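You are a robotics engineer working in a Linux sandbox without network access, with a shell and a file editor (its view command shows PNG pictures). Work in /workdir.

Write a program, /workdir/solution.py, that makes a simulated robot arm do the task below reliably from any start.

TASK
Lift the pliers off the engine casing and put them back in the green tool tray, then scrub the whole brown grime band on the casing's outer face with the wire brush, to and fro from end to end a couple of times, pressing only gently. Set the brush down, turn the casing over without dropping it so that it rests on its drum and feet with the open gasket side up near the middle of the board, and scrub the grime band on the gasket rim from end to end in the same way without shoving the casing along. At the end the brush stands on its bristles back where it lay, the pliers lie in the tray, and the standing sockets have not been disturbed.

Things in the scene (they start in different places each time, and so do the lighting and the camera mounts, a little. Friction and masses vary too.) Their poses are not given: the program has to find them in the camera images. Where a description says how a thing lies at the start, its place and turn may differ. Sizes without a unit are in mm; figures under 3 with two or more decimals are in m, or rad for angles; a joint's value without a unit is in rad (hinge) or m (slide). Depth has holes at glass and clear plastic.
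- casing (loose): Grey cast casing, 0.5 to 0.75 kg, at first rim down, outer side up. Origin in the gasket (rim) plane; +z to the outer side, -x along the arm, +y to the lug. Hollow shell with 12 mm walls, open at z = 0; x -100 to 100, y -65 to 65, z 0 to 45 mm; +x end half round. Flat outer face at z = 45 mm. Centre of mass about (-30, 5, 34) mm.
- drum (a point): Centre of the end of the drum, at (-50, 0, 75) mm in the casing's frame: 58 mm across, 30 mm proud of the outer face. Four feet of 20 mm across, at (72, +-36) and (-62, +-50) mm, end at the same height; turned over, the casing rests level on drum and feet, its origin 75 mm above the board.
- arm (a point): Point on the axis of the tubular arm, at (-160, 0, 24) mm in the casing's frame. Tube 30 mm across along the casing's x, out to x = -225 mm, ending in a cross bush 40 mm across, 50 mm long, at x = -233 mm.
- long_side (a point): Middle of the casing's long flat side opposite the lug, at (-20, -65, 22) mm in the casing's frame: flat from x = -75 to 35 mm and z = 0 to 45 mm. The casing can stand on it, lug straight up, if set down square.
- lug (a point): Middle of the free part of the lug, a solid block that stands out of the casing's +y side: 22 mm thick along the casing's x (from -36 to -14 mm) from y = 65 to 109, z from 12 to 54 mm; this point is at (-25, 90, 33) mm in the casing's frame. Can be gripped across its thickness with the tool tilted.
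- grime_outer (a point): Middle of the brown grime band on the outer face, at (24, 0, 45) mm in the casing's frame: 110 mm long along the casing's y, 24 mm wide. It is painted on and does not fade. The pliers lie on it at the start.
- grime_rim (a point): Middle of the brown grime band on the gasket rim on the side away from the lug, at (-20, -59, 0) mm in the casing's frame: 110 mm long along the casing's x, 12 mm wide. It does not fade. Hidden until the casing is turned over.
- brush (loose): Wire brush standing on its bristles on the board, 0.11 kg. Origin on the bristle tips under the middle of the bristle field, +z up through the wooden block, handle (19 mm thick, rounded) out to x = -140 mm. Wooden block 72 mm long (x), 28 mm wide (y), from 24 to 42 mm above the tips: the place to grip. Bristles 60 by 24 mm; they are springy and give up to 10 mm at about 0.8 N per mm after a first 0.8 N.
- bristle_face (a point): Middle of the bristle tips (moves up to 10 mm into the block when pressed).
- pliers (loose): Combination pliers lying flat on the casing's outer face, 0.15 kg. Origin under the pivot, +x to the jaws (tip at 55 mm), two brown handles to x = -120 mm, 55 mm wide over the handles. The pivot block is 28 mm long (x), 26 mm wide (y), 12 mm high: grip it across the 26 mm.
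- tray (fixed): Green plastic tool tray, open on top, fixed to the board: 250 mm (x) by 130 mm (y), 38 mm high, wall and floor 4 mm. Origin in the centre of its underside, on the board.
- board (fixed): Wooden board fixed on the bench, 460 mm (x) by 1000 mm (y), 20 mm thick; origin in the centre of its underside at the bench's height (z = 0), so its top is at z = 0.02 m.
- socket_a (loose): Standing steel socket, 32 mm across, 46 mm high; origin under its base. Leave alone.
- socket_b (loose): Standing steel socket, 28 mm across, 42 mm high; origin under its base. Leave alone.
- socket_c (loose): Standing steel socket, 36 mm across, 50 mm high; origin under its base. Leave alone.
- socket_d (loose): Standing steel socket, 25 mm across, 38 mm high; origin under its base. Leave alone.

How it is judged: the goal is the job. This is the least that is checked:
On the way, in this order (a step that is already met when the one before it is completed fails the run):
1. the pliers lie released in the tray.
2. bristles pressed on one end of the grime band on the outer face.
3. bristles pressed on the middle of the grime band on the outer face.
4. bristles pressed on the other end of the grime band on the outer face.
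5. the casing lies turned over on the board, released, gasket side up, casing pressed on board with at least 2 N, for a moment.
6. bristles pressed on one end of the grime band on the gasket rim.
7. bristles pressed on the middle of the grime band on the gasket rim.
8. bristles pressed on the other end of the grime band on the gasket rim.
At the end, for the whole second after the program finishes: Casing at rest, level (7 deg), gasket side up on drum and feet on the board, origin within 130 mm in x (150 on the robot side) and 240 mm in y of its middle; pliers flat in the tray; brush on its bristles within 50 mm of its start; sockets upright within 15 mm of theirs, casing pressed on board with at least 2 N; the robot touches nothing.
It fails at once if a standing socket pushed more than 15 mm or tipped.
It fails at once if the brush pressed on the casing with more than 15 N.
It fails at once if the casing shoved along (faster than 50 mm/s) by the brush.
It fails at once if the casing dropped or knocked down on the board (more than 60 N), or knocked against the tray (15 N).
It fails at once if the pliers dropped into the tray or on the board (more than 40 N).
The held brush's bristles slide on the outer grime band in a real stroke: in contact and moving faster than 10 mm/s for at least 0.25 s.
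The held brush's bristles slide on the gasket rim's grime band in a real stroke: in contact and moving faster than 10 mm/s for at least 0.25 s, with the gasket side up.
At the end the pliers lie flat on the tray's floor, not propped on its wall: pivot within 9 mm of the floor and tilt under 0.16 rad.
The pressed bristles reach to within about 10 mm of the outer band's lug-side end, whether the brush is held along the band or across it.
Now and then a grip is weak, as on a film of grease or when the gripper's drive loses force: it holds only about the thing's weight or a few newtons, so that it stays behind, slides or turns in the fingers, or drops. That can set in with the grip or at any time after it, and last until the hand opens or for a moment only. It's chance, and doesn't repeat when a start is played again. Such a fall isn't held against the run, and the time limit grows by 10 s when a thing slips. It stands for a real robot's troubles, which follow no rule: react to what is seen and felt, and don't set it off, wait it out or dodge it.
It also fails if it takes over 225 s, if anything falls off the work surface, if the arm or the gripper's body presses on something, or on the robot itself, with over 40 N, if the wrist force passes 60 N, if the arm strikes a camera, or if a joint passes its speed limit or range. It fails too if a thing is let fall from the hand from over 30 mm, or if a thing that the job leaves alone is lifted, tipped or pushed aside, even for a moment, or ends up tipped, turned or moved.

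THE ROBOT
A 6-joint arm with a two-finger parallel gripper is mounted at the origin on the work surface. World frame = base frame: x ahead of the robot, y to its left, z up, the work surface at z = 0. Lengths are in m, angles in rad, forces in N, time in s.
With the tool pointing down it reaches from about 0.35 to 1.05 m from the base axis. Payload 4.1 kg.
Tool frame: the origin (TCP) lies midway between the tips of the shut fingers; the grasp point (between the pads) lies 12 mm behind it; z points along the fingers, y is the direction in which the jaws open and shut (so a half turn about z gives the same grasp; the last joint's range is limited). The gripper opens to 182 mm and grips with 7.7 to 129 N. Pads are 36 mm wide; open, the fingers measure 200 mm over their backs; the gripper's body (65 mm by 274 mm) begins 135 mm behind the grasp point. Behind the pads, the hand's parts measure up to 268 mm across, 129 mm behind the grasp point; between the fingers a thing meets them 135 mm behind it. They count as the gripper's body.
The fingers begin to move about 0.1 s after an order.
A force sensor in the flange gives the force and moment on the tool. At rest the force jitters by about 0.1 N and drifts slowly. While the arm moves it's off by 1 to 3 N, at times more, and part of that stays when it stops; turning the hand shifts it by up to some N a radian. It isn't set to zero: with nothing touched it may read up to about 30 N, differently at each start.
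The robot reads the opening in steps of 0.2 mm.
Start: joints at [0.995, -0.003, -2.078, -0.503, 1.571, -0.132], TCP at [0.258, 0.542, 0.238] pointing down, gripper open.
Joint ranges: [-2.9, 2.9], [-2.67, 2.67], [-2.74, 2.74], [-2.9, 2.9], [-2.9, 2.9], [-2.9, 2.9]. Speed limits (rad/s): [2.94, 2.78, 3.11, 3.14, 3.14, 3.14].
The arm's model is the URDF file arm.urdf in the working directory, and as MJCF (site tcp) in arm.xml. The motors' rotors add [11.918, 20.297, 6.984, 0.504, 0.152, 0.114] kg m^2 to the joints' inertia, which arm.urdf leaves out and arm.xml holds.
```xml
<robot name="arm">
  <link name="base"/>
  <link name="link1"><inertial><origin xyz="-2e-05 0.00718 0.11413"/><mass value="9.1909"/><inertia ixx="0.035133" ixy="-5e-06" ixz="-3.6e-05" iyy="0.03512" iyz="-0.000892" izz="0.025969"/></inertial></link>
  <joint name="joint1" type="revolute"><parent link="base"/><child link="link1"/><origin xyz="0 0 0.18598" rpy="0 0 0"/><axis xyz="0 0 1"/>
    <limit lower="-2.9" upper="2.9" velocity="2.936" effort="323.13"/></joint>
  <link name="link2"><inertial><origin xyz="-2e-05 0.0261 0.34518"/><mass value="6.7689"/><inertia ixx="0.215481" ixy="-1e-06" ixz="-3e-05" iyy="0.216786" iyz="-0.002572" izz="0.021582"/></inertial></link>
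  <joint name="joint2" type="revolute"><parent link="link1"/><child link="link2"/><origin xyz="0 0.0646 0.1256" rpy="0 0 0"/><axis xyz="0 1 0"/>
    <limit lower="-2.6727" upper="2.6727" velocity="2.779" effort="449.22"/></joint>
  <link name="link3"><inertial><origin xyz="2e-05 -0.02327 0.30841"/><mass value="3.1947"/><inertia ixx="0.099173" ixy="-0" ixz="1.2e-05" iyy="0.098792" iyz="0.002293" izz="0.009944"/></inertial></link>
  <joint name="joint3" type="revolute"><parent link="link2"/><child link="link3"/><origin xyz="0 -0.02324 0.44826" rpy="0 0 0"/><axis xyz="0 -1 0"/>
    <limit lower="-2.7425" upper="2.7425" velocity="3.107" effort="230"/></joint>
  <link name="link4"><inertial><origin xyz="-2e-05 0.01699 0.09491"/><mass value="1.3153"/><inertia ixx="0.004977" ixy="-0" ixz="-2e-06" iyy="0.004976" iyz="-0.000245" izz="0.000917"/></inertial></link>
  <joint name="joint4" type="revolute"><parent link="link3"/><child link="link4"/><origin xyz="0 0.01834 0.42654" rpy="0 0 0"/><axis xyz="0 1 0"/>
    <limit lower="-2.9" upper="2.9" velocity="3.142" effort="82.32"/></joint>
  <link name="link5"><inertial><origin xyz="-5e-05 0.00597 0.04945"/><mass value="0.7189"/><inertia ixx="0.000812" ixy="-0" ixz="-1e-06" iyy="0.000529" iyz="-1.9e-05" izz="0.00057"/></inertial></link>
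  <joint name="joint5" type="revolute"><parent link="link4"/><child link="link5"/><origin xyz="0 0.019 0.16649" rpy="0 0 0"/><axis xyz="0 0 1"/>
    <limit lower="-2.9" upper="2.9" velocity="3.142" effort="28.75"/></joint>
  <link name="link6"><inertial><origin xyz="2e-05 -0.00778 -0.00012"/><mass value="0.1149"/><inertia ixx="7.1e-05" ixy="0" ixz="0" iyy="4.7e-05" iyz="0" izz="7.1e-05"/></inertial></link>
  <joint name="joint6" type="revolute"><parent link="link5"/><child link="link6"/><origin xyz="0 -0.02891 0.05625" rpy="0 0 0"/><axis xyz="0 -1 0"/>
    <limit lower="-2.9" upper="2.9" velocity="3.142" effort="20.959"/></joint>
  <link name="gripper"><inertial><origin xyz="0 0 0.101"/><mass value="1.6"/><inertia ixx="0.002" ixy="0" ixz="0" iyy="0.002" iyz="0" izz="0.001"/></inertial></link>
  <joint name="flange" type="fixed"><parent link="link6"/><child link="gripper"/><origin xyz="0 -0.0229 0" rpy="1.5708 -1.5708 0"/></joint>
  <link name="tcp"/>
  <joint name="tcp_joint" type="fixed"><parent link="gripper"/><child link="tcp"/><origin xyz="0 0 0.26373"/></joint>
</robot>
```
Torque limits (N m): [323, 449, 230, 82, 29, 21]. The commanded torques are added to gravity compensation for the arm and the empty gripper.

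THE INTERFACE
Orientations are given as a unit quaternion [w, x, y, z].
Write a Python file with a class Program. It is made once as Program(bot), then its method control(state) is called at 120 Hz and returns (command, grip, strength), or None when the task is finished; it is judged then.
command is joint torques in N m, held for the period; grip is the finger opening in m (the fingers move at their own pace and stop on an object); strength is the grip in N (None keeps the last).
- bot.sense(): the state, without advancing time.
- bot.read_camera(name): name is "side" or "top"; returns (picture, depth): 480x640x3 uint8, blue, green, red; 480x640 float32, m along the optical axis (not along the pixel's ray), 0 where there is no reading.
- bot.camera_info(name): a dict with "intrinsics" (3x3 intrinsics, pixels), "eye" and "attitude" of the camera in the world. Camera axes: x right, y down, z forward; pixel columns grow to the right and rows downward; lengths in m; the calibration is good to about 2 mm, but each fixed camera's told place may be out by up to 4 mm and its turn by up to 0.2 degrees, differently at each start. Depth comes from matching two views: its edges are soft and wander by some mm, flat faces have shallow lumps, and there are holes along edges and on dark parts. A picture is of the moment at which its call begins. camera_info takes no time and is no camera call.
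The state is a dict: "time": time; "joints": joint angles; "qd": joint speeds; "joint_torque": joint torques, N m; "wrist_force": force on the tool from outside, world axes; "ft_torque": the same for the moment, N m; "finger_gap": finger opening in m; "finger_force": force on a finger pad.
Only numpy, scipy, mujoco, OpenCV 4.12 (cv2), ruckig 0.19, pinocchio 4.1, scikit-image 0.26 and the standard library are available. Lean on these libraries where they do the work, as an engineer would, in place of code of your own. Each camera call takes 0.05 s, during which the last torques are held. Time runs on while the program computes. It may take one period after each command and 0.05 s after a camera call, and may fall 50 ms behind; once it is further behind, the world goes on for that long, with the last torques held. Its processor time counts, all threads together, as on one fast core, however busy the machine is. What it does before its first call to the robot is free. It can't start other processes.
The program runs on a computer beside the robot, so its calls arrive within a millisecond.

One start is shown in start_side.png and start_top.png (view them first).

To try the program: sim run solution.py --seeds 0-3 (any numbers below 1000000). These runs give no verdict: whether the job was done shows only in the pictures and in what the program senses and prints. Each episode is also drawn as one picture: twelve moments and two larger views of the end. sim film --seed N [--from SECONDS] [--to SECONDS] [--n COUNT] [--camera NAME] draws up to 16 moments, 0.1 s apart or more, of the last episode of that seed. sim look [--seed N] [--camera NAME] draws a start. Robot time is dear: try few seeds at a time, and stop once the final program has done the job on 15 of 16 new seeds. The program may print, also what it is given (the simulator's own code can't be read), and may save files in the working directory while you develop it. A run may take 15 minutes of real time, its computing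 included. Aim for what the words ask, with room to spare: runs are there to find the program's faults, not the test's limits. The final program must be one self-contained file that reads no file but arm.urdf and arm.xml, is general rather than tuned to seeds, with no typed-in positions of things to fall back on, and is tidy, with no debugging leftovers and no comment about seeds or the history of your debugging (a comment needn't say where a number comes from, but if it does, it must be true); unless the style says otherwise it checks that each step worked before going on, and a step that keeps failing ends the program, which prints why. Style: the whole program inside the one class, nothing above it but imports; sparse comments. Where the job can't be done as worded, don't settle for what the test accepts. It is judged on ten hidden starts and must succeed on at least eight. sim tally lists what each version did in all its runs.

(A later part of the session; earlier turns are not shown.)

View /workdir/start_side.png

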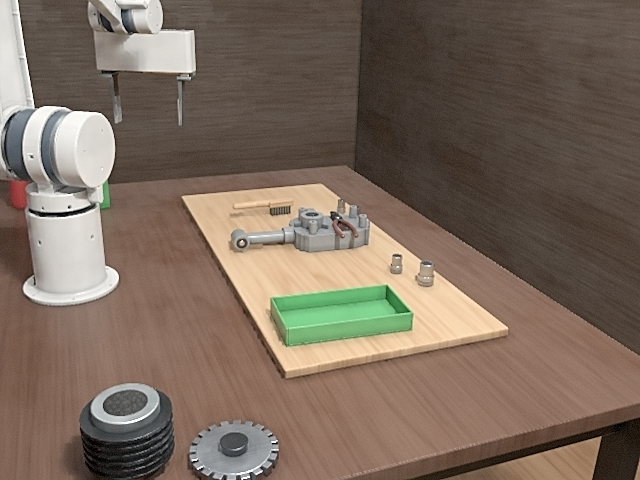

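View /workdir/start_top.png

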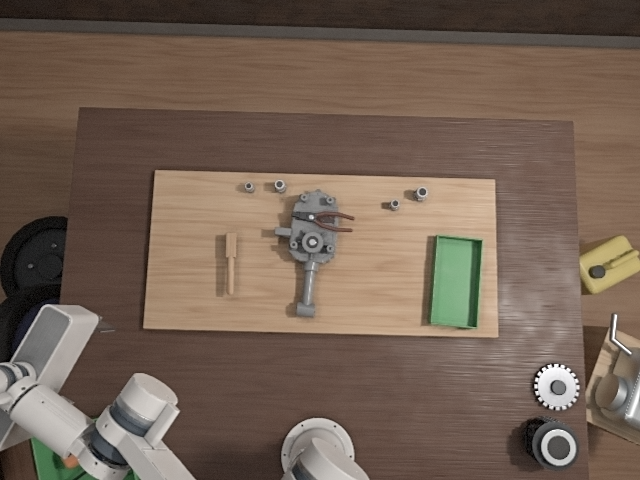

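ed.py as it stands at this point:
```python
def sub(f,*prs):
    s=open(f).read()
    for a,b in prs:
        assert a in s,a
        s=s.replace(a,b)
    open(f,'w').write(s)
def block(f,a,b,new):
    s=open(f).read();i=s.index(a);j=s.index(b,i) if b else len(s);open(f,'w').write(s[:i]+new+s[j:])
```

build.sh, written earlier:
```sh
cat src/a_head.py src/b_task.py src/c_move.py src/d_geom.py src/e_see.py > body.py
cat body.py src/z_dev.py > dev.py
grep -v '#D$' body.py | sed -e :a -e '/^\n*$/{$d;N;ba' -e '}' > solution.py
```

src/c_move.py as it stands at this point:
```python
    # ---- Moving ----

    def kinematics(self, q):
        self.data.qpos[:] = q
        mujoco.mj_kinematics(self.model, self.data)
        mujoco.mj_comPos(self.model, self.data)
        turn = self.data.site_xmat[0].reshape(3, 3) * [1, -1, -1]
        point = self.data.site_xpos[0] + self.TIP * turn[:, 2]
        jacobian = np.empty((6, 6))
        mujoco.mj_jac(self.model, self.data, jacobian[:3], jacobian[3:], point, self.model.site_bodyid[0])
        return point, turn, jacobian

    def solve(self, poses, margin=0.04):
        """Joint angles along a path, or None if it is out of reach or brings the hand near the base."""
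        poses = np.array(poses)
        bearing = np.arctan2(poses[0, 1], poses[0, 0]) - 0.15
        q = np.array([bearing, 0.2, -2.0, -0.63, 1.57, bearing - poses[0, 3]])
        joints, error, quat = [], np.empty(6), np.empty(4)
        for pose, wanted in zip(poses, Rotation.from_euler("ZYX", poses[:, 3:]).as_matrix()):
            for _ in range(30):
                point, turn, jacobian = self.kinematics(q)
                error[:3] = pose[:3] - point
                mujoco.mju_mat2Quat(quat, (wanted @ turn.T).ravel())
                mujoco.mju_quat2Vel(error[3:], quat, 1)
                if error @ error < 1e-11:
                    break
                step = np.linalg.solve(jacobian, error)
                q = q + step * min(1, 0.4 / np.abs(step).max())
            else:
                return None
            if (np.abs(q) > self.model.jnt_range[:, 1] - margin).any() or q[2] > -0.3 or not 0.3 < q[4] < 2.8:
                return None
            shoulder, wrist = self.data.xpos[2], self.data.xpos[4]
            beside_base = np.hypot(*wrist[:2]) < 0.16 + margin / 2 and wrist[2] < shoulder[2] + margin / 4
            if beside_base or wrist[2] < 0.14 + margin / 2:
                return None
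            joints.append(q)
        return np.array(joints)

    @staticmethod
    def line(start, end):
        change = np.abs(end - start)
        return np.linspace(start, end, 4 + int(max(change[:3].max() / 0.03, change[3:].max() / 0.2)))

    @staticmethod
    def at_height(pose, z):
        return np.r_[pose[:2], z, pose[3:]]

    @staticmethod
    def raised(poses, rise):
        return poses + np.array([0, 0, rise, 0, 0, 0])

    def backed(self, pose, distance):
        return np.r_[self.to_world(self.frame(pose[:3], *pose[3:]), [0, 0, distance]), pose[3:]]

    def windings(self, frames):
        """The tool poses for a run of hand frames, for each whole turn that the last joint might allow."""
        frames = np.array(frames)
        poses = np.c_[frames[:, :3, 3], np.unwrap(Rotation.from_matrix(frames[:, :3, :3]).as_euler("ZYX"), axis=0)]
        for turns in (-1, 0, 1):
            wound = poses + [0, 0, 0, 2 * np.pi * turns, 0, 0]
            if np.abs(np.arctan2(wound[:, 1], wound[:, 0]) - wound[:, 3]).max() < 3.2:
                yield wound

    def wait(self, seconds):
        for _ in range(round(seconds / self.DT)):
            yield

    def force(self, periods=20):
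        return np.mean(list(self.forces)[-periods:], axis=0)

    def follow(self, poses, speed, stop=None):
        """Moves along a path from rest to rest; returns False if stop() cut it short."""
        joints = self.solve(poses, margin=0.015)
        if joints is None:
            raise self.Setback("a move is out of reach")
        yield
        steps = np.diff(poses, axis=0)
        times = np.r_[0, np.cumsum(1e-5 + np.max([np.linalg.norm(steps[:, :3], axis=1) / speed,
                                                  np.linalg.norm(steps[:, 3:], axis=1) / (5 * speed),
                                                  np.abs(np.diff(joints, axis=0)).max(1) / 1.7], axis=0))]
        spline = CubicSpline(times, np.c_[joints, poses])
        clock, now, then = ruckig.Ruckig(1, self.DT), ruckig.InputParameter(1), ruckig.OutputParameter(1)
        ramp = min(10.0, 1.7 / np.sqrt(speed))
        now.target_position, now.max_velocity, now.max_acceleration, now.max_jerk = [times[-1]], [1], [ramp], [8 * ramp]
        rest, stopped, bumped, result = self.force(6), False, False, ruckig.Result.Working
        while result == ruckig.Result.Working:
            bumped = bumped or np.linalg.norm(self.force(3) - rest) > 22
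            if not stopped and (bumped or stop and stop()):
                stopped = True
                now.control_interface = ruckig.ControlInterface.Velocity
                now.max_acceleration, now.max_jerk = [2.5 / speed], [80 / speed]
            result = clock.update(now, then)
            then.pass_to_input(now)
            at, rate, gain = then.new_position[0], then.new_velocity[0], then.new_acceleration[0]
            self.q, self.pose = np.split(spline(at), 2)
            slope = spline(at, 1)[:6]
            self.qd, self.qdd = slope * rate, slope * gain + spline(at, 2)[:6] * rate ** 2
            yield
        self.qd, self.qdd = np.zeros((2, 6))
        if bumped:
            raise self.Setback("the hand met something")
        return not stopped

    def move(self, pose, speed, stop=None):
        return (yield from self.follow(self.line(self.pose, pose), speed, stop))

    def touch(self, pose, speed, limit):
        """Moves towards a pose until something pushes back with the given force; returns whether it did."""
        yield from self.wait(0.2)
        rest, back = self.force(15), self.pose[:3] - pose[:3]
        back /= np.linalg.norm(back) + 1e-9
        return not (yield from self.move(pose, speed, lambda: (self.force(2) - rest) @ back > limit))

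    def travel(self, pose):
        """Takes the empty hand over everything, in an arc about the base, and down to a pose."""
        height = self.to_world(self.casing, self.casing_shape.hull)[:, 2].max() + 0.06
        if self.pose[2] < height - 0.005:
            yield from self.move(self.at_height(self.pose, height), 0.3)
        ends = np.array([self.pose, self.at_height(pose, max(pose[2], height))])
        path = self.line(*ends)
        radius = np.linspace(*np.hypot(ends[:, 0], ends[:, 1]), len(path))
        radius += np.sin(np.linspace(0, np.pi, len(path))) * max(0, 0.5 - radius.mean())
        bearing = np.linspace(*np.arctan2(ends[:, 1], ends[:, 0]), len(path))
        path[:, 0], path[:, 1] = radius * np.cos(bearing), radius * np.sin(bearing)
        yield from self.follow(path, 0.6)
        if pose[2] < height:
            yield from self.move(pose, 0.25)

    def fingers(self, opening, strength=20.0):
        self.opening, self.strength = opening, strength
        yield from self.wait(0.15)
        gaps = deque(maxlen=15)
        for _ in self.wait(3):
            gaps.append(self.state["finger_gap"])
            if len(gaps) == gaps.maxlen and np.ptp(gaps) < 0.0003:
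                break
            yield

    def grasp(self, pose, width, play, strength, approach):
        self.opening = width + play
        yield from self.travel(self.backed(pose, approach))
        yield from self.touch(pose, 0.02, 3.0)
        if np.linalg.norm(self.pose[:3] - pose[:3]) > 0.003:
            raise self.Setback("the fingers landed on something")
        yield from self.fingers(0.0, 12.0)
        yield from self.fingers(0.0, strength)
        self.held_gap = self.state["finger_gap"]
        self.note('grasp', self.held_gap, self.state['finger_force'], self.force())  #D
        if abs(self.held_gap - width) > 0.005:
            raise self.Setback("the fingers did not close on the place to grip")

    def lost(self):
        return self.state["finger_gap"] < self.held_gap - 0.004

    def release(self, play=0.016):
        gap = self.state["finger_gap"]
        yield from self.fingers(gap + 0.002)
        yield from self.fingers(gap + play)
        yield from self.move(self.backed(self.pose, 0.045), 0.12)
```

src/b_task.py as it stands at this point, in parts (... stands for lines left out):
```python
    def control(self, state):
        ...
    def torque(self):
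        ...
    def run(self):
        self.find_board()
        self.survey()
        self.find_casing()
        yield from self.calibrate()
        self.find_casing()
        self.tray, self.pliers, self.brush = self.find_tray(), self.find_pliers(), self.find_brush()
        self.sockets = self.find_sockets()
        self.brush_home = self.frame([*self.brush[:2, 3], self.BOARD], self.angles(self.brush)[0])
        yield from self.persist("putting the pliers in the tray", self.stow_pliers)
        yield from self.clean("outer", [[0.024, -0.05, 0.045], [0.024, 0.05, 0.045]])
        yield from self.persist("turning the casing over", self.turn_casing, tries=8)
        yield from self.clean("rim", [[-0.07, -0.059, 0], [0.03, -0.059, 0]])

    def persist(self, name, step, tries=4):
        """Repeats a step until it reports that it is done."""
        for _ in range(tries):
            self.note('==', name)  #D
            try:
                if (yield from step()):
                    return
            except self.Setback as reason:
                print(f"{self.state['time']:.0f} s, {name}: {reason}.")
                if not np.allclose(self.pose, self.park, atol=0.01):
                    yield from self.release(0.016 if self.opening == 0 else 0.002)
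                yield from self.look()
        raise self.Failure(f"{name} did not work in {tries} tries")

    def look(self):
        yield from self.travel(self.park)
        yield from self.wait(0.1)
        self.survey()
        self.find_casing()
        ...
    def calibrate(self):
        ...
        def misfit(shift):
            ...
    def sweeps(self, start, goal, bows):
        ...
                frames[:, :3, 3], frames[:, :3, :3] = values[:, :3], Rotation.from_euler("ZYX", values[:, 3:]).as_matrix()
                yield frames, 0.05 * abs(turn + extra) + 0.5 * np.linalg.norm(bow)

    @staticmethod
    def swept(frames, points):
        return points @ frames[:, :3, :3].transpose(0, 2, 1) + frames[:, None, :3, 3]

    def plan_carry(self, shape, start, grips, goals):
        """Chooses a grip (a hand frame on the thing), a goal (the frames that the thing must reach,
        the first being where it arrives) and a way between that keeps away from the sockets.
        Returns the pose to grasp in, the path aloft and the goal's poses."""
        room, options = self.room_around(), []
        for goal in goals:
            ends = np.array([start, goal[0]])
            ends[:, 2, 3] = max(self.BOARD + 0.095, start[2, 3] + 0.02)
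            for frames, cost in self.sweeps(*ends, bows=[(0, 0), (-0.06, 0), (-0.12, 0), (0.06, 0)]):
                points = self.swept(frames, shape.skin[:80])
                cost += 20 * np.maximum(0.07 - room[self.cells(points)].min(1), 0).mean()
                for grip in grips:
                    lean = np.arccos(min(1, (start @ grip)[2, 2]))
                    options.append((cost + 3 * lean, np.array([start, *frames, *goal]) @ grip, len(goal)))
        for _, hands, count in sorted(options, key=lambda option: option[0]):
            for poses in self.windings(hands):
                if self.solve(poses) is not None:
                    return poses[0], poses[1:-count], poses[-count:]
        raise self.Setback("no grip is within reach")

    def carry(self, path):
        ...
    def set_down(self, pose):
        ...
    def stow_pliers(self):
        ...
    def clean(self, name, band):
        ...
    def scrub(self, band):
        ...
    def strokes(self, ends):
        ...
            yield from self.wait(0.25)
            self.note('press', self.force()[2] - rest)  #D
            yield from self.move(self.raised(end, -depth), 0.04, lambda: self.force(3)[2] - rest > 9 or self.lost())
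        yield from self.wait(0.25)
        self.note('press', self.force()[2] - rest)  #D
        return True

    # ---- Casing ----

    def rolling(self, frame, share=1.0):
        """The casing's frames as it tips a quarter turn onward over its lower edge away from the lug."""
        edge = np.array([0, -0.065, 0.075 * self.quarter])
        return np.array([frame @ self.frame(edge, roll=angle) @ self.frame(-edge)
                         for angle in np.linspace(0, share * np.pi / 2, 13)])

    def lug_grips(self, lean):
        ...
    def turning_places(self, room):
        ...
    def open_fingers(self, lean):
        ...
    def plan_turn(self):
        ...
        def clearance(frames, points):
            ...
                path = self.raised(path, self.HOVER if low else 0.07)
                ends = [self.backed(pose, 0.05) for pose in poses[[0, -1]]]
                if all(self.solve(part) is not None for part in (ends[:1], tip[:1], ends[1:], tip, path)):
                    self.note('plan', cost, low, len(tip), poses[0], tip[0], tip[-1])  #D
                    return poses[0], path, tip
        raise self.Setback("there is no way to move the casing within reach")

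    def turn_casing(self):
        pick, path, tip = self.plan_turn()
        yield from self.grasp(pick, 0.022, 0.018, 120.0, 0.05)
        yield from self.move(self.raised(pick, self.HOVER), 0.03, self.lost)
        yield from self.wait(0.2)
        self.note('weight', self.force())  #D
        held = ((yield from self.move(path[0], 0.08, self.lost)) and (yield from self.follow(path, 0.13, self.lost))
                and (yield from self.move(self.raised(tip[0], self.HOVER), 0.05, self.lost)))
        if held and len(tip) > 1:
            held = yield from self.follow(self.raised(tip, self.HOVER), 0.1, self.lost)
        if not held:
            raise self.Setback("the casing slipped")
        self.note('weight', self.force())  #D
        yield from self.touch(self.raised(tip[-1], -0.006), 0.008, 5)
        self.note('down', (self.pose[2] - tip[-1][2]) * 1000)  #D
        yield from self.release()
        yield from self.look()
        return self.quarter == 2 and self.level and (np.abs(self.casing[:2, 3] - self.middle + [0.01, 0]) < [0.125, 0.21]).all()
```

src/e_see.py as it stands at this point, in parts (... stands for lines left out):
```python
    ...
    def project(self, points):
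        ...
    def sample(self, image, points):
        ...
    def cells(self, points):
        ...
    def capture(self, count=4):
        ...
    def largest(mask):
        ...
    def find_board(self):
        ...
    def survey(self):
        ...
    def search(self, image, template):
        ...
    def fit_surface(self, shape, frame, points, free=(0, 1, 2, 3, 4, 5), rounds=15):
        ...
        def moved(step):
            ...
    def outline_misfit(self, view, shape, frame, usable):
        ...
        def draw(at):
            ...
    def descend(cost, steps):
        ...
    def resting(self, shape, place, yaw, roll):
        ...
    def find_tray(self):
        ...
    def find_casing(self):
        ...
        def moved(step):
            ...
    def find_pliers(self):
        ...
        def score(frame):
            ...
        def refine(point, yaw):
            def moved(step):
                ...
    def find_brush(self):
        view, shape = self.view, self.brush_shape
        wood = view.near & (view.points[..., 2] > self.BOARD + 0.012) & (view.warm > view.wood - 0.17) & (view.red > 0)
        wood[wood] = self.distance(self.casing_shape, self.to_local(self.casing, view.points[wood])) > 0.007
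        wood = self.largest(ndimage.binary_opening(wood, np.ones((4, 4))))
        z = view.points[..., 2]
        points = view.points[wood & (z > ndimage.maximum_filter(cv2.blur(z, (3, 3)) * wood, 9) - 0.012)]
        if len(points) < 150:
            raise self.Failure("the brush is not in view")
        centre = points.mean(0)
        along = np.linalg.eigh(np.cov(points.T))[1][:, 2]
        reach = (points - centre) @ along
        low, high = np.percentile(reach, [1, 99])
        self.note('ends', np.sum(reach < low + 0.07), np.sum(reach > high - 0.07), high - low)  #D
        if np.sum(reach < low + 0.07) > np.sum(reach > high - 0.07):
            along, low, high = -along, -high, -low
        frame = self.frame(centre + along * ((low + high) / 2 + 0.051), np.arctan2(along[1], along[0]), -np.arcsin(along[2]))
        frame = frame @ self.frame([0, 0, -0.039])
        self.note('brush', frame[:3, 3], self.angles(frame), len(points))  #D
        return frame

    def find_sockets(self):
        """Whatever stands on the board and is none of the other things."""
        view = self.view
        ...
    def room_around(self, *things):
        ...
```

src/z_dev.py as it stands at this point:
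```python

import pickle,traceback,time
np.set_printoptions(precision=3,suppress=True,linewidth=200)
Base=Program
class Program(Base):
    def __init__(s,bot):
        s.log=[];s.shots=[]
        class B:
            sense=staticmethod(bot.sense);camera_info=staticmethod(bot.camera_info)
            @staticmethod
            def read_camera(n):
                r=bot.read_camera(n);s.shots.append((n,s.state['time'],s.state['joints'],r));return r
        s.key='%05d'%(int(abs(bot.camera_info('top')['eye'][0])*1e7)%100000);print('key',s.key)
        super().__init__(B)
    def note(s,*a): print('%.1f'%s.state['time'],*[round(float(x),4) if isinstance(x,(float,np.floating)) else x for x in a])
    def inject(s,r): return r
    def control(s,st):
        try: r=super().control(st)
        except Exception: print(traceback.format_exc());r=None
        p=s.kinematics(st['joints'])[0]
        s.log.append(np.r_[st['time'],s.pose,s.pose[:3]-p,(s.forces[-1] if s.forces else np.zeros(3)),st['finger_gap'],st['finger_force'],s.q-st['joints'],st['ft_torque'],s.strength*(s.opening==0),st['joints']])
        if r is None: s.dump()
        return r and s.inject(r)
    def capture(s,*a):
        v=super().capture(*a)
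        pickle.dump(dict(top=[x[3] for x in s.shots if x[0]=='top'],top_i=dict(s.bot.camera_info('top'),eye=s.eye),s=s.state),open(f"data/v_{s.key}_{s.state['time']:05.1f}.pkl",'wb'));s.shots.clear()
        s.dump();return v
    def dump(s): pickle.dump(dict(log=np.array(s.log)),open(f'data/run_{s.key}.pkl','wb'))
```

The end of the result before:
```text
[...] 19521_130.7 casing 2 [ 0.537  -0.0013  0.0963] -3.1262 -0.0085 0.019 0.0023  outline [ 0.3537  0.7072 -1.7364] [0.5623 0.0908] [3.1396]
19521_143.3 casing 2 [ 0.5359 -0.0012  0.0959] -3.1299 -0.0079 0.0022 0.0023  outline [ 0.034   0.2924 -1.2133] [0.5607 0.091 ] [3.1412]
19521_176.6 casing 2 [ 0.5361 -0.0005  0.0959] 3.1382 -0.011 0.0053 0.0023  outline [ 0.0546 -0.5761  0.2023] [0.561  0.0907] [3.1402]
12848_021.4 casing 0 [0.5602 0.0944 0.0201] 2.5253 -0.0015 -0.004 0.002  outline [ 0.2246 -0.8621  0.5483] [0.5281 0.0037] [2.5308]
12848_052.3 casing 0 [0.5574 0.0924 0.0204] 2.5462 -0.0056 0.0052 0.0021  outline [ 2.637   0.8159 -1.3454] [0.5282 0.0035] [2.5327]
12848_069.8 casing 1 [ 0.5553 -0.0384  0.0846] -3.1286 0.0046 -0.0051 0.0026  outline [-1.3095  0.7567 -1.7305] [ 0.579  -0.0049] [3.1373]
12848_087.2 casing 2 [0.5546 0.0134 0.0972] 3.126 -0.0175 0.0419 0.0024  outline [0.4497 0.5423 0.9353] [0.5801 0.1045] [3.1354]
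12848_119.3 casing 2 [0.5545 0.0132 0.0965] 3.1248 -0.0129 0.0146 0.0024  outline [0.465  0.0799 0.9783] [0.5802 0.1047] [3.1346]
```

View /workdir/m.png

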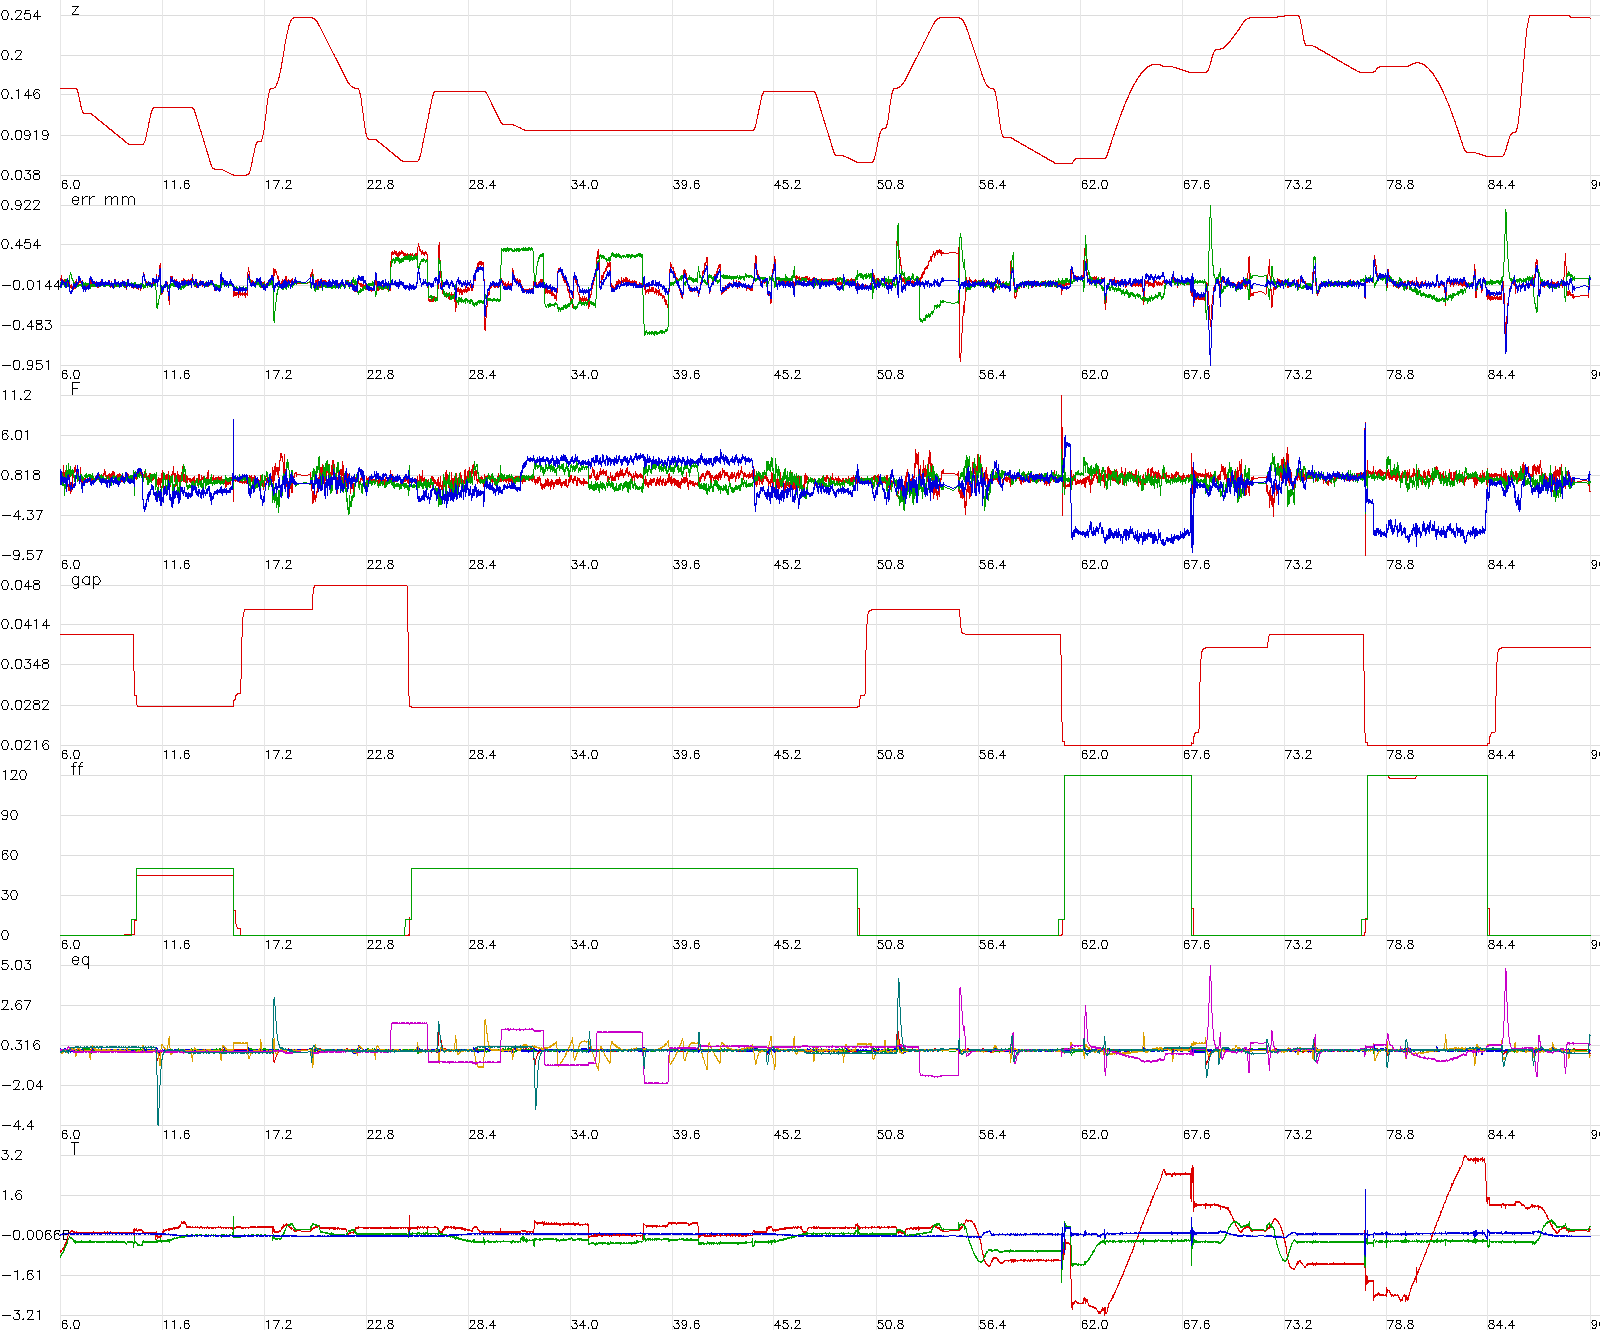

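```bash
cd /workdir; python - <<'E'
from ed import *
f='src/c_move.py'
block(f,"    def follow(","    def move(",'''    def follow(self, poses, speed, stop=None, sink=np.inf):
        """Moves along a path from rest to rest; returns False if stop() cut it short."""
        joints = self.solve(poses, margin=0.015)
        if joints is None:
            raise self.Setback("a move is out of reach")
        yield
        steps = np.diff(poses, axis=0)
        times = np.r_[0, np.cumsum(1e-5 + np.max([np.linalg.norm(steps[:, :3], axis=1) / speed, -steps[:, 2] / sink,
                                                  np.linalg.norm(steps[:, 3:], axis=1) / (5 * speed),
                                                  np.abs(np.diff(joints, axis=0)).max(1) / 1.7], axis=0))]
        spline = CubicSpline(times, np.c_[joints, poses])
        clock, now, then = ruckig.Ruckig(1, self.DT), ruckig.InputParameter(1), ruckig.OutputParameter(1)
        ramp = min(10.0, 1.7 / np.sqrt(speed))
        now.target_position, now.max_velocity, now.max_acceleration, now.max_jerk = [times[-1]], [1], [ramp], [8 * ramp]
        limit, stopped, bumped, result = np.linalg.norm(self.force(6)) + 16, False, False, ruckig.Result.Working
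        while result == ruckig.Result.Working:
            bumped = bumped or np.linalg.norm(self.force(2)) > limit
            if not stopped and (bumped or stop and stop()):
                stopped = True
                if speed < 0.15:
                    break
                now.control_interface = ruckig.ControlInterface.Velocity
                now.max_acceleration, now.max_jerk = [3 / speed], [100 / speed]
            result = clock.update(now, then)
            then.pass_to_input(now)
            at, rate, gain = then.new_position[0], then.new_velocity[0], then.new_acceleration[0]
            self.q, self.pose = np.split(spline(at), 2)
            slope = spline(at, 1)[:6]
            self.qd, self.qdd = slope * rate, slope * gain + spline(at, 2)[:6] * rate ** 2
            yield
        self.qd, self.qdd = np.zeros((2, 6))
        if bumped:
            raise self.Setback("the hand met something")
        return not stopped

''')
block(f,"    def grasp(",None,'''    def grasp(self, pose, width, play, strength, approach):
        self.opening = width + play
        yield from self.travel(self.backed(pose, approach))
        yield from self.touch(pose, 0.025, 3.0)
        if np.linalg.norm(self.pose[:3] - pose[:3]) > 0.005:
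            raise self.Setback("the fingers landed on something")
        yield from self.fingers(0.0, 12.0)
        yield from self.fingers(0.0, strength)
        self.held_gap = self.state["finger_gap"]
        self.note('grasp', self.held_gap, self.state['finger_force'], self.force())  #D
        if abs(self.held_gap - width) > 0.006:
            yield from self.release()
            raise self.Setback("the fingers did not close on the place to grip")

    def empty(self):
        return self.opening > 0 or self.state["finger_gap"] < 0.005

    def shifted(self):
        return abs(self.state["finger_gap"] - self.held_gap) > 0.002

    def release(self):
        gap = self.state["finger_gap"]
        yield from self.fingers(gap + 0.002)
        yield from self.fingers(gap + 0.016)
        yield from self.move(self.backed(self.pose, 0.045), 0.12)

    def set_down(self, pose, speed=0.06):
        """Lowers the held thing until it rests, then lets go. If it touches early it has turned in the
        fingers: the grip is eased so that it can swivel flat."""
        if not (yield from self.touch(self.raised(pose, 0.006), speed, 3.5)):
            yield from self.touch(self.raised(pose, -0.008), 0.012, 2)
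        self.note('set down', (self.pose[2] - pose[2]) * 1000)  #D
        if self.pose[2] > pose[2] + 0.002:
            yield from self.fingers(0.0, self.LIGHT_GRIP)
            yield from self.touch(pose, 0.025, 7)
            yield from self.move(self.raised(self.pose, 0.012), 0.01, lambda: self.force(4)[2] < 2)
            self.note('eased down', (self.pose[2] - pose[2]) * 1000)  #D
        yield from self.release()

''')
sub('src/a_head.py',("    PRESS =","    LIGHT_GRIP = 8.0\n    PRESS ="))
f='src/b_task.py'
block(f,"        self.tray, self.pliers, self.brush","    def look(",'''        self.tray, self.pliers, self.brush = self.find_tray(), self.find_pliers(), self.find_brush()
        self.sockets = self.find_sockets()
        self.brush_home = self.frame([*self.brush[:2, 3], self.BOARD], self.angles(self.brush)[0])
        yield from self.persist("putting the pliers in the tray", self.stow_pliers)
        yield from self.persist("scrubbing the outer band", lambda: self.scrub(self.OUTER_STROKE, 0))
        yield from self.persist("turning the casing over", self.turn_casing, tries=8)
        yield from self.persist("scrubbing the rim band", lambda: self.scrub(self.RIM_STROKE, 2))
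        if not (self.turned_over() and self.pliers_stowed()):
            raise self.Failure("the casing or the pliers are no longer where they were put")

    def persist(self, name, step, tries=5):
        """Repeats a step until it reports that it is done."""
        for _ in range(tries):
            self.note('==', name)  #D
            try:
                if (yield from step()):
                    return
            except self.Setback as reason:
                print(f"{self.state['time']:.0f} s, {name}: {reason}.")
                if not self.empty():
                    yield from self.set_down(self.at_height(self.pose, self.BOARD + self.TIP), 0.025)
                elif not np.allclose(self.pose, self.park, atol=0.01):
                    yield from self.move(self.backed(self.pose, 0.04), 0.06)
                yield from self.look()
        raise self.Failure(f"{name} did not work in {tries} tries")

''')
block(f,"    def plan_carry(","    # ---- Casing",'''    def ways(self, shape, start, goal):
        """The runs of frames that carry a small thing aloft; passing over a socket costs most."""
        ends, room = np.array([start, goal]), self.room_around()
        ends[:, 2, 3] += [self.BOARD + 0.095 - self.to_world(end, shape.hull)[:, 2].min() for end in ends]
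        return [(frames, cost + 20 * np.maximum(0.07 - room[self.cells(self.swept(frames, shape.skin[:80]))].min(1), 0).mean())
                for frames, cost in self.sweeps(*ends, bows=[(0, 0), (-0.06, 0), (-0.12, 0), (0.06, 0)])]

    def cheapest(self, options):
        """Of options (cost, grip, legs of the thing's frames), the tool's poses for the cheapest in reach."""
        for _, grip, legs in sorted(options, key=lambda option: option[0]):
            for poses in self.windings(np.vstack(legs) @ grip):
                paths = np.split(poses, np.cumsum([len(leg) for leg in legs[:-1]]))
                if all(self.solve(path) is not None for path in sorted(paths, key=len)):
                    return paths
        raise self.Setback("no grip is within reach")

    def carry(self, path):
        if not ((yield from self.move(path[0], 0.12, self.empty)) and (yield from self.follow(path, 0.25, self.empty))):
            raise self.Setback("it slipped out of the fingers")

    def pliers_stowed(self):
        self.pliers = self.find_pliers()
        in_tray = self.to_local(self.tray, self.to_world(self.pliers, self.pliers_shape.hull))
        return (np.abs(in_tray) < [0.123, 0.063, 0.023]).all()

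    def stow_pliers(self):
        if self.pliers_stowed():
            return True
        start = self.pliers.copy()
        for level in (self.BOARD + 0.045, self.BOARD, 0):
            if abs(start[2, 3] - level) < 0.005:
                start[2, 3] = level
        grips = [self.frame([0.005, 0, self.TIP + 0.002], yaw) for yaw in (0, np.pi)]
        goals = [self.tray @ self.frame([0, 0, 0.004], yaw) @ self.frame([0.032, 0, 0]) for yaw in (0, np.pi)]
        (pick,), path, (place,) = self.cheapest(
            (cost, grip, [[start], frames, [goal]])
            for goal in goals for frames, cost in self.ways(self.pliers_shape, start, goal) for grip in grips)
        yield from self.grasp(pick, 0.026, 0.014, 50.0, 0.04)
        yield from self.carry(path)
        yield from self.set_down(place)
        yield from self.look()
        return self.pliers_stowed()

    def scrub(self, stroke, quarter):
        if self.quarter != quarter or not self.level:
            raise self.Failure("the casing does not lie level with the band up")
        ends = self.to_world(self.casing, stroke)
        heading = np.arctan2(*(ends[1] - ends[0])[1::-1])
        start, shape, options = self.find_brush(), self.brush_shape, []
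        for yaw in (heading, heading + np.pi):
            band = [self.frame(end, yaw) for end in ends]
            for (out, cost_out), (back, cost_back), side, lean in itertools.product(
                    self.ways(shape, start, band[0]), self.ways(shape, band[0], self.brush_home), (0, np.pi), (0, -0.25, 0.25)):
                options.append((cost_out + cost_back + 3 * abs(lean), self.frame([-0.008, 0, 0.036], side, lean),
                                [[start], out, band, back, [self.brush_home]]))
        (pick,), out, band, back, (place,) = self.cheapest(options)
        yield from self.grasp(pick, 0.028, 0.02, 50.0, 0.03)
        yield from self.carry(out)
        pressed = yield from self.strokes(band)
        yield from self.carry(back)
        yield from self.set_down(place)
        yield from self.look()
        self.brush = self.find_brush()
        offset = np.linalg.inv(self.brush_home) @ self.brush
        self.note('offsets', offset[:3, 3], (self.to_world(self.casing, stroke) - ends).ravel())  #D
        if not pressed:
            raise self.Setback("the bristles did not press as they should")
        if np.linalg.norm(offset[:3, 3]) > 0.012 or offset[2, 2] < 0.95:
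            raise self.Setback("the brush moved in the fingers")
        if np.abs(self.to_world(self.casing, stroke) - ends).max() > 0.008:
            raise self.Setback("the casing moved under the brush")
        return True

    def strokes(self, ends):
        """Presses the bristles on and runs them to and fro twice; returns whether they stayed pressed.
        At a fixed height the springy bristles hold the force better than the moving sensor could."""
        if (yield from self.touch(self.raised(ends[0], 0.004), 0.04, 3)):
            return False
        yield from self.wait(0.35)
        rest = self.force(30)[2]

        def too_hard():
            return self.force(2)[2] - rest > self.PRESS + 4 or self.shifted()

        def amiss():
            return too_hard() or self.force(30)[2] - rest < self.PRESS - 2.1

        ends = self.raised(ends, -(self.PRESS - 0.8) / self.BRISTLE_RATE)
        if not (yield from self.move(ends[0], 0.012, too_hard)):
            return False
        yield from self.wait(0.3)
        for end in ends[[1, 0, 1, 0]]:
            self.note('press', self.force()[2] - rest)  #D
            if not (yield from self.move(end, 0.04, amiss)):
                return False
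        return True

''')
sub(f,("frame, share=1.0)","frame)"),("share * np.pi / 2","np.pi / 2"))
block(f,"    def turn_casing(",None,'''    def turned_over(self):
        centred = (np.abs(self.casing[:2, 3] - self.middle + [0.01, 0]) < [0.125, 0.21]).all()
        return self.quarter == 2 and self.level and centred

    def casing_touched(self):
        now, before = self.force(2), self.force(60)
        return (now[2] > min(before[2] + 4.5, 2) or self.force(10)[2] > before[2] + 2.2
                or np.linalg.norm(now - before) > 7 or self.shifted())

    def turn_casing(self):
        if self.turned_over():
            return True
        pick, path, tip = self.plan_turn()
        yield from self.grasp(pick, 0.022, 0.018, 120.0, 0.05)
        yield from self.move(self.raised(pick, self.HOVER), 0.03, self.shifted)
        yield from self.wait(0.5)
        self.note('weight', self.force())  #D
        if self.force()[2] > -3:
            raise self.Setback("the casing did not come up with the hand")
        for leg in (self.line(self.pose, path[0]), path, self.line(path[-1], self.raised(tip[0], self.HOVER))):
            if not (yield from self.follow(leg, 0.11, self.casing_touched, sink=0.03)):
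                raise self.Setback("the casing slipped or touched something")
        if len(tip) == 1 or (yield from self.follow(self.raised(tip, self.HOVER), 0.09, self.casing_touched, sink=0.035)):
            self.note('weight', self.force())  #D
        else:
            print(f"{self.state['time']:.0f} s: the casing touched down while tipping.")
            if not self.empty():
                yield from self.lay_casing(tip if self.quarter else tip[::-1])
        if self.empty():
            raise self.Setback("the casing slipped out of the fingers")
        yield from self.move(self.raised(self.pose, -self.HOVER - 0.006), 0.008, lambda: self.force(2)[2] > 0)
        self.note('down', (self.pose[2] - tip[-1][2]) * 1000)  #D
        yield from self.release()
        yield from self.look()
        return self.turned_over()

    def lay_casing(self, arc):
        """Lays down a casing that has sagged onto its edge, with a grip in which the lug can swivel.
        The arc holds the tool's poses from standing to lying."""
        arc = CubicSpline(np.linspace(0, 1, len(arc)), arc)(np.linspace(0, 1, 50))
        if self.pose[2] > arc[0, 2] - 0.004:
            if self.quarter == 0:
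                return
            yield from self.move(self.at_height(self.pose, arc[0, 2] + self.HOVER), 0.03)
            yield from self.move(np.r_[arc[0, :2], self.pose[2:]], 0.06, self.empty)
            yield from self.touch(self.raised(self.pose, -0.012), 0.01, 4)
        else:
            arc = arc[min(np.sum(arc[:, 2] > self.pose[2] + 0.003), len(arc) - 3):]
        yield from self.fingers(0.0, self.LIGHT_GRIP)
        arc[:, :2] += self.pose[:2] - arc[0, :2]
        arc[:, 2] = np.minimum(arc[:, 2], arc[0, 2]) + np.linspace(self.pose[2] - arc[0, 2], 0, len(arc))
        arc[:, 3:] = np.linspace(self.pose[3:], arc[-1, 3:], len(arc))
        yield from self.follow(arc, 0.06, lambda: self.force(2)[2] > 12 or self.empty(), sink=0.03)

''')
sub('src/a_head.py',("    LIGHT_GRIP","    OUTER_STROKE = np.array([[0.024, -0.05, 0.045], [0.024, 0.05, 0.045]])\n    RIM_STROKE = np.array([[-0.07, -0.059, 0], [0.03, -0.059, 0]])\n    LIGHT_GRIP"))
sub('src/e_see.py',("len(points))  #D\n        return frame","""len(points))  #D
        yaw, pitch, _ = self.angles(frame)
        for level in (self.BOARD, self.BOARD + 0.045, self.BOARD + 0.075):
            if abs(frame[2, 3] - level) < 0.005 and abs(pitch) < 0.08:
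                return self.frame([*frame[:2, 3], level], yaw)
        return frame"""))
sub('src/z_dev.py',("        if r is None: s.dump()","""        w=s.opening==0 and s.strength>40 and st['finger_gap']>.005 and st['finger_force']<.5*s.strength
        s.wk=getattr(s,'wk',0)+1 if w else 0
        if s.wk==25: s.note('WEAK DRIVE',st['finger_force'])
        if r is None: s.dump()"""))
E
sh build.sh; rm data/v_*; time sim run dev.py --seeds 5-8 > o.txt; grep -v -E "outline|ends|sockets|==| casing [0-9]| brush \[|pliers \[" o.txt
```

```text
seed 5: ran (121.92 s, 3.5 s of it while the program computed)
  peaks (forces smoothed over 0.04 s; joint_speed as a share of its limit): {'wrist_N': 6.99, 'joint_speed': 0.58}
  printed:
    key 90919
    5.4 calib [-1.366 -0.459] [ 0.56  -0.001] 7.6518 [  3.473   2.859   8.068   4.009 -17.399 -10.192]
    10.8 grasp 0.0259 46.0176 [ 0.46  -0.15  -0.721]
    15.7 set down 0.0418
    24.9 grasp 0.0278 49.9307 [-0.976  0.021  0.421]
    31.3 press 3.5368
    34.1 press 3.943
    36.8 press 3.5093
    39.6 press 3.5423
    48.1 set down -0.2582
    53.0 offsets [-0.001  0.     0.   ] [-0. -0. -0.  0. -0. -0.]
    53.0 plan 0.2188 True 13 [ 0.498  0.018  0.053 -1.711  0.785 -0.   ] [ 0.575 -0.143  0.053 -1.571  0.785  0.   ] [ 0.575  0.047  0.177 -1.571 -0.785  0.   ]
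    58.6 grasp 0.0216 119.9985 [-0.318  0.886  0.409]
    59.6 weight [-0.106  0.505 -5.942]
    65.5 weight [-0.279  0.75  -6.888]
    66.5 down -0.4388
    70.4 plan 0.0722 True 13 [ 0.574  0.047  0.177 -1.568  0.785  0.   ] [ 0.575 -0.068  0.177 -1.571  0.785  0.   ] [ 0.575  0.131  0.062 -1.571 -0.785  0.   ]
    75.9 grasp 0.0216 119.9973 [-0.063  0.848 -0.31 ]
    76.9 weight [-0.336  0.62  -6.002]
    83.2 weight [-0.55   0.806 -6.129]
    84.2 down 0.1612
    94.5 grasp 0.0278 49.9871 [-0.742  0.084  0.279]
    99.6 press 4.0801
    102.3 press 3.6689
    105.1 press 3.9646
    107.8 press 3.8075
    115.6 set down -1.2582
    120.4 offsets [-0. -0.  0.] [0. 0. 0. 0. 0. 0.]
    Done after 120 s.
seed 6: ran (139.29 s, 4.07 s of it while the program computed)
  peaks (forces smoothed over 0.04 s; joint_speed as a share of its limit): {'wrist_N': 7.5, 'joint_speed': 0.55}
  printed:
    key 17460
    5.2 calib [-0.847  0.197] [ 0.561 -0.001] 5.9236 [ 6.955  0.199 -2.406 -8.887  9.243  4.66 ]
    10.6 grasp 0.0257 47.6436 [-0.466  0.007 -0.03 ]
    16.5 set down 0.0418
    26.0 grasp 0.0278 49.9863 [1.086 1.703 0.731]
    31.7 press 4.1009
    34.4 press 3.32
    37.2 press 3.417
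    39.9 press 3.3876
    47.7 set down 0.0418
    52.6 offsets [ 0.001 -0.     0.   ] [-0.    -0.     0.    -0.    -0.001  0.   ]
    52.6 plan 0.2155 True 13 [ 0.647 -0.058  0.053  0.895  0.785  0.   ] [ 0.506  0.141  0.053  1.571  0.785 -0.   ] [ 0.506 -0.049  0.177  1.571 -0.785  0.   ]
    58.5 grasp 0.0216 119.9986 [ 0.332  0.837 -0.24 ]
    59.5 weight [-0.064  0.177 -6.798]
    65.9 weight [ 0.279 -0.858 -7.947]
    67.0 down -0.3721
    70.9 plan 0.1002 True 13 [ 0.515  0.152  0.053  1.565  0.785 -0.   ] [ 0.526  0.141  0.053  1.571  0.785 -0.   ] [ 0.526 -0.049  0.177  1.571 -0.785  0.   ]
    76.2 grasp 0.0216 119.9753 [1.064 0.471 2.31 ]
    77.2 weight [ 0.566 -0.064 -6.549]
    81.6 weight [ 0.915 -0.048 -7.886]
    82.6 down -0.3054
    86.5 plan 0.0663 True 13 [ 0.529 -0.039  0.177  1.558  0.785  0.   ] [0.526 0.091 0.177 1.571 0.785 0.   ] [ 0.526 -0.108  0.062  1.571 -0.785  0.   ]
    92.0 grasp 0.0216 119.9865 [ 0.43   0.269 -5.005]
    93.0 weight [ 0.299  0.221 -6.377]
    99.5 weight [ 0.92  -0.295 -7.534]
    100.5 down -0.3721
    111.0 grasp 0.0278 49.9952 [0.055 0.219 0.802]
    116.4 press 3.8202
    119.2 press 3.6897
    122.0 press 3.6156
    124.7 press 3.603
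    132.8 set down -0.9582
    137.8 offsets [-0.001 -0.     0.   ] [-0.  0.  0. -0.  0.  0.]
    Done after 138 s.
seed 7: ran (121.23 s, 3.65 s of it while the program computed)
  peaks (forces smoothed over 0.04 s; joint_speed as a share of its limit): {'wrist_N': 6.68, 'joint_speed': 0.55}
  printed:
    key 30257
    5.2 calib [-2.237  0.791] [0.561 0.   ] 3.9305 [  3.407  -2.394   2.921  -0.553 -12.326  -1.328]
    10.5 grasp 0.0257 49.9439 [-0.311 -0.1   -0.395]
    16.1 set down 0.0418
    26.1 grasp 0.0278 49.9987 [0.765 0.751 0.639]
    32.4 press 4.643
    35.2 press 3.822
    38.0 press 3.671
    40.7 press 3.5192
    49.2 set down -0.6582
    53.6 offsets [ 0.001 -0.002  0.   ] [-0. -0. -0.  0. -0. -0.]
    53.6 plan 0.1397 True 13 [0.675 0.183 0.053 0.806 0.785 0.   ] [ 0.546  0.217  0.053  1.571  0.785 -0.   ] [ 0.546  0.027  0.177  1.571 -0.785  0.   ]
    59.2 grasp 0.0216 119.9977 [0.161 0.043 0.07 ]
    60.1 weight [ 0.184 -0.074 -5.682]
    65.8 weight [ 0.221 -0.716 -6.621]
    66.7 down 0.8945
    70.5 plan 0.0408 True 13 [0.545 0.027 0.177 1.571 0.785 0.   ] [0.526 0.092 0.177 1.571 0.785 0.   ] [ 0.526 -0.107  0.062  1.571 -0.785  0.   ]
    75.9 grasp 0.0216 119.9972 [ 0.813 -0.232 -1.623]
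    76.9 weight [ 0.466 -0.903 -6.129]
    82.8 weight [ 0.135 -0.987 -6.514]
    83.8 down -0.1054
    93.8 grasp 0.0278 49.9952 [ 0.186  0.658 -0.055]
    99.1 press 3.7052
    101.8 press 3.5295
    104.6 press 3.3806
    107.3 press 3.565
    115.3 set down -1.0582
    119.7 offsets [ 0.    -0.002  0.   ] [-0. -0.  0. -0.  0.  0.]
    Done after 120 s.
seed 8: ran (125.08 s, 3.92 s of it while the program computed)
  peaks (forces smoothed over 0.04 s; joint_speed as a share of its limit): {'wrist_N': 6.41, 'joint_speed': 0.56}
  printed:
    key 55788
    5.5 calib [-1.536  0.953] [0.56  0.001] 5.9684 [-6.812  1.259  2.697  4.235  6.784  7.111]
    10.8 grasp 0.0259 45.9009 [-1.047 -0.455  1.14 ]
    16.2 set down 0.0418
    25.8 grasp 0.0278 49.9869 [-0.767  0.026  0.475]
    32.0 press 4.1637
    34.7 press 3.554
    37.5 press 3.3999
    40.2 press 3.8591
    48.5 set down -0.3582
    53.7 offsets [0.002 0.001 0.   ] [ 0.  0.  0. -0.  0.  0.]
    53.7 plan 0.1555 True 13 [0.625 0.075 0.053 0.643 0.785 0.   ] [ 0.545  0.168  0.053  1.571  0.785 -0.   ] [ 0.545 -0.022  0.177  1.571 -0.785  0.   ]
    59.4 grasp 0.0216 119.9887 [0.668 0.396 0.829]
    60.3 weight [-0.219 -0.603 -4.915]
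    66.2 weight [-0.004 -0.792 -6.365]
    67.3 down -0.3721
    71.2 plan 0.0604 True 13 [ 0.543 -0.022  0.177  1.568  0.785  0.   ] [0.525 0.093 0.177 1.571 0.785 0.   ] [ 0.525 -0.106  0.062  1.571 -0.785  0.   ]
    76.7 grasp 0.0216 119.9912 [ 0.245  0.314 -4.758]
    77.7 weight [ 0.064 -0.237 -5.29 ]
    84.1 weight [ 0.273 -0.394 -6.065]
    85.1 down 0.0946
    95.8 grasp 0.0278 49.9757 [-0.335 -0.151  0.247]
    101.6 press 4.167
    104.4 press 4.0556
    107.1 press 3.722
    109.9 press 3.705
    118.3 set down -0.0582
    123.5 offsets [-0.  0.  0.] [-0.  0.  0. -0.  0.  0.]
    Done after 124 s.
seed 5 drawn, picture: /workdir/pics/film_21_5.png
seed 6 drawn, picture: /workdir/pics/film_21_6.png
seed 7 drawn, picture: /workdir/pics/film_21_7.png
seed 8 drawn, picture: /workdir/pics/film_21_8.png
4 run

real	1m49.861s
user	0m0.035s
sys	0m0.004s
```

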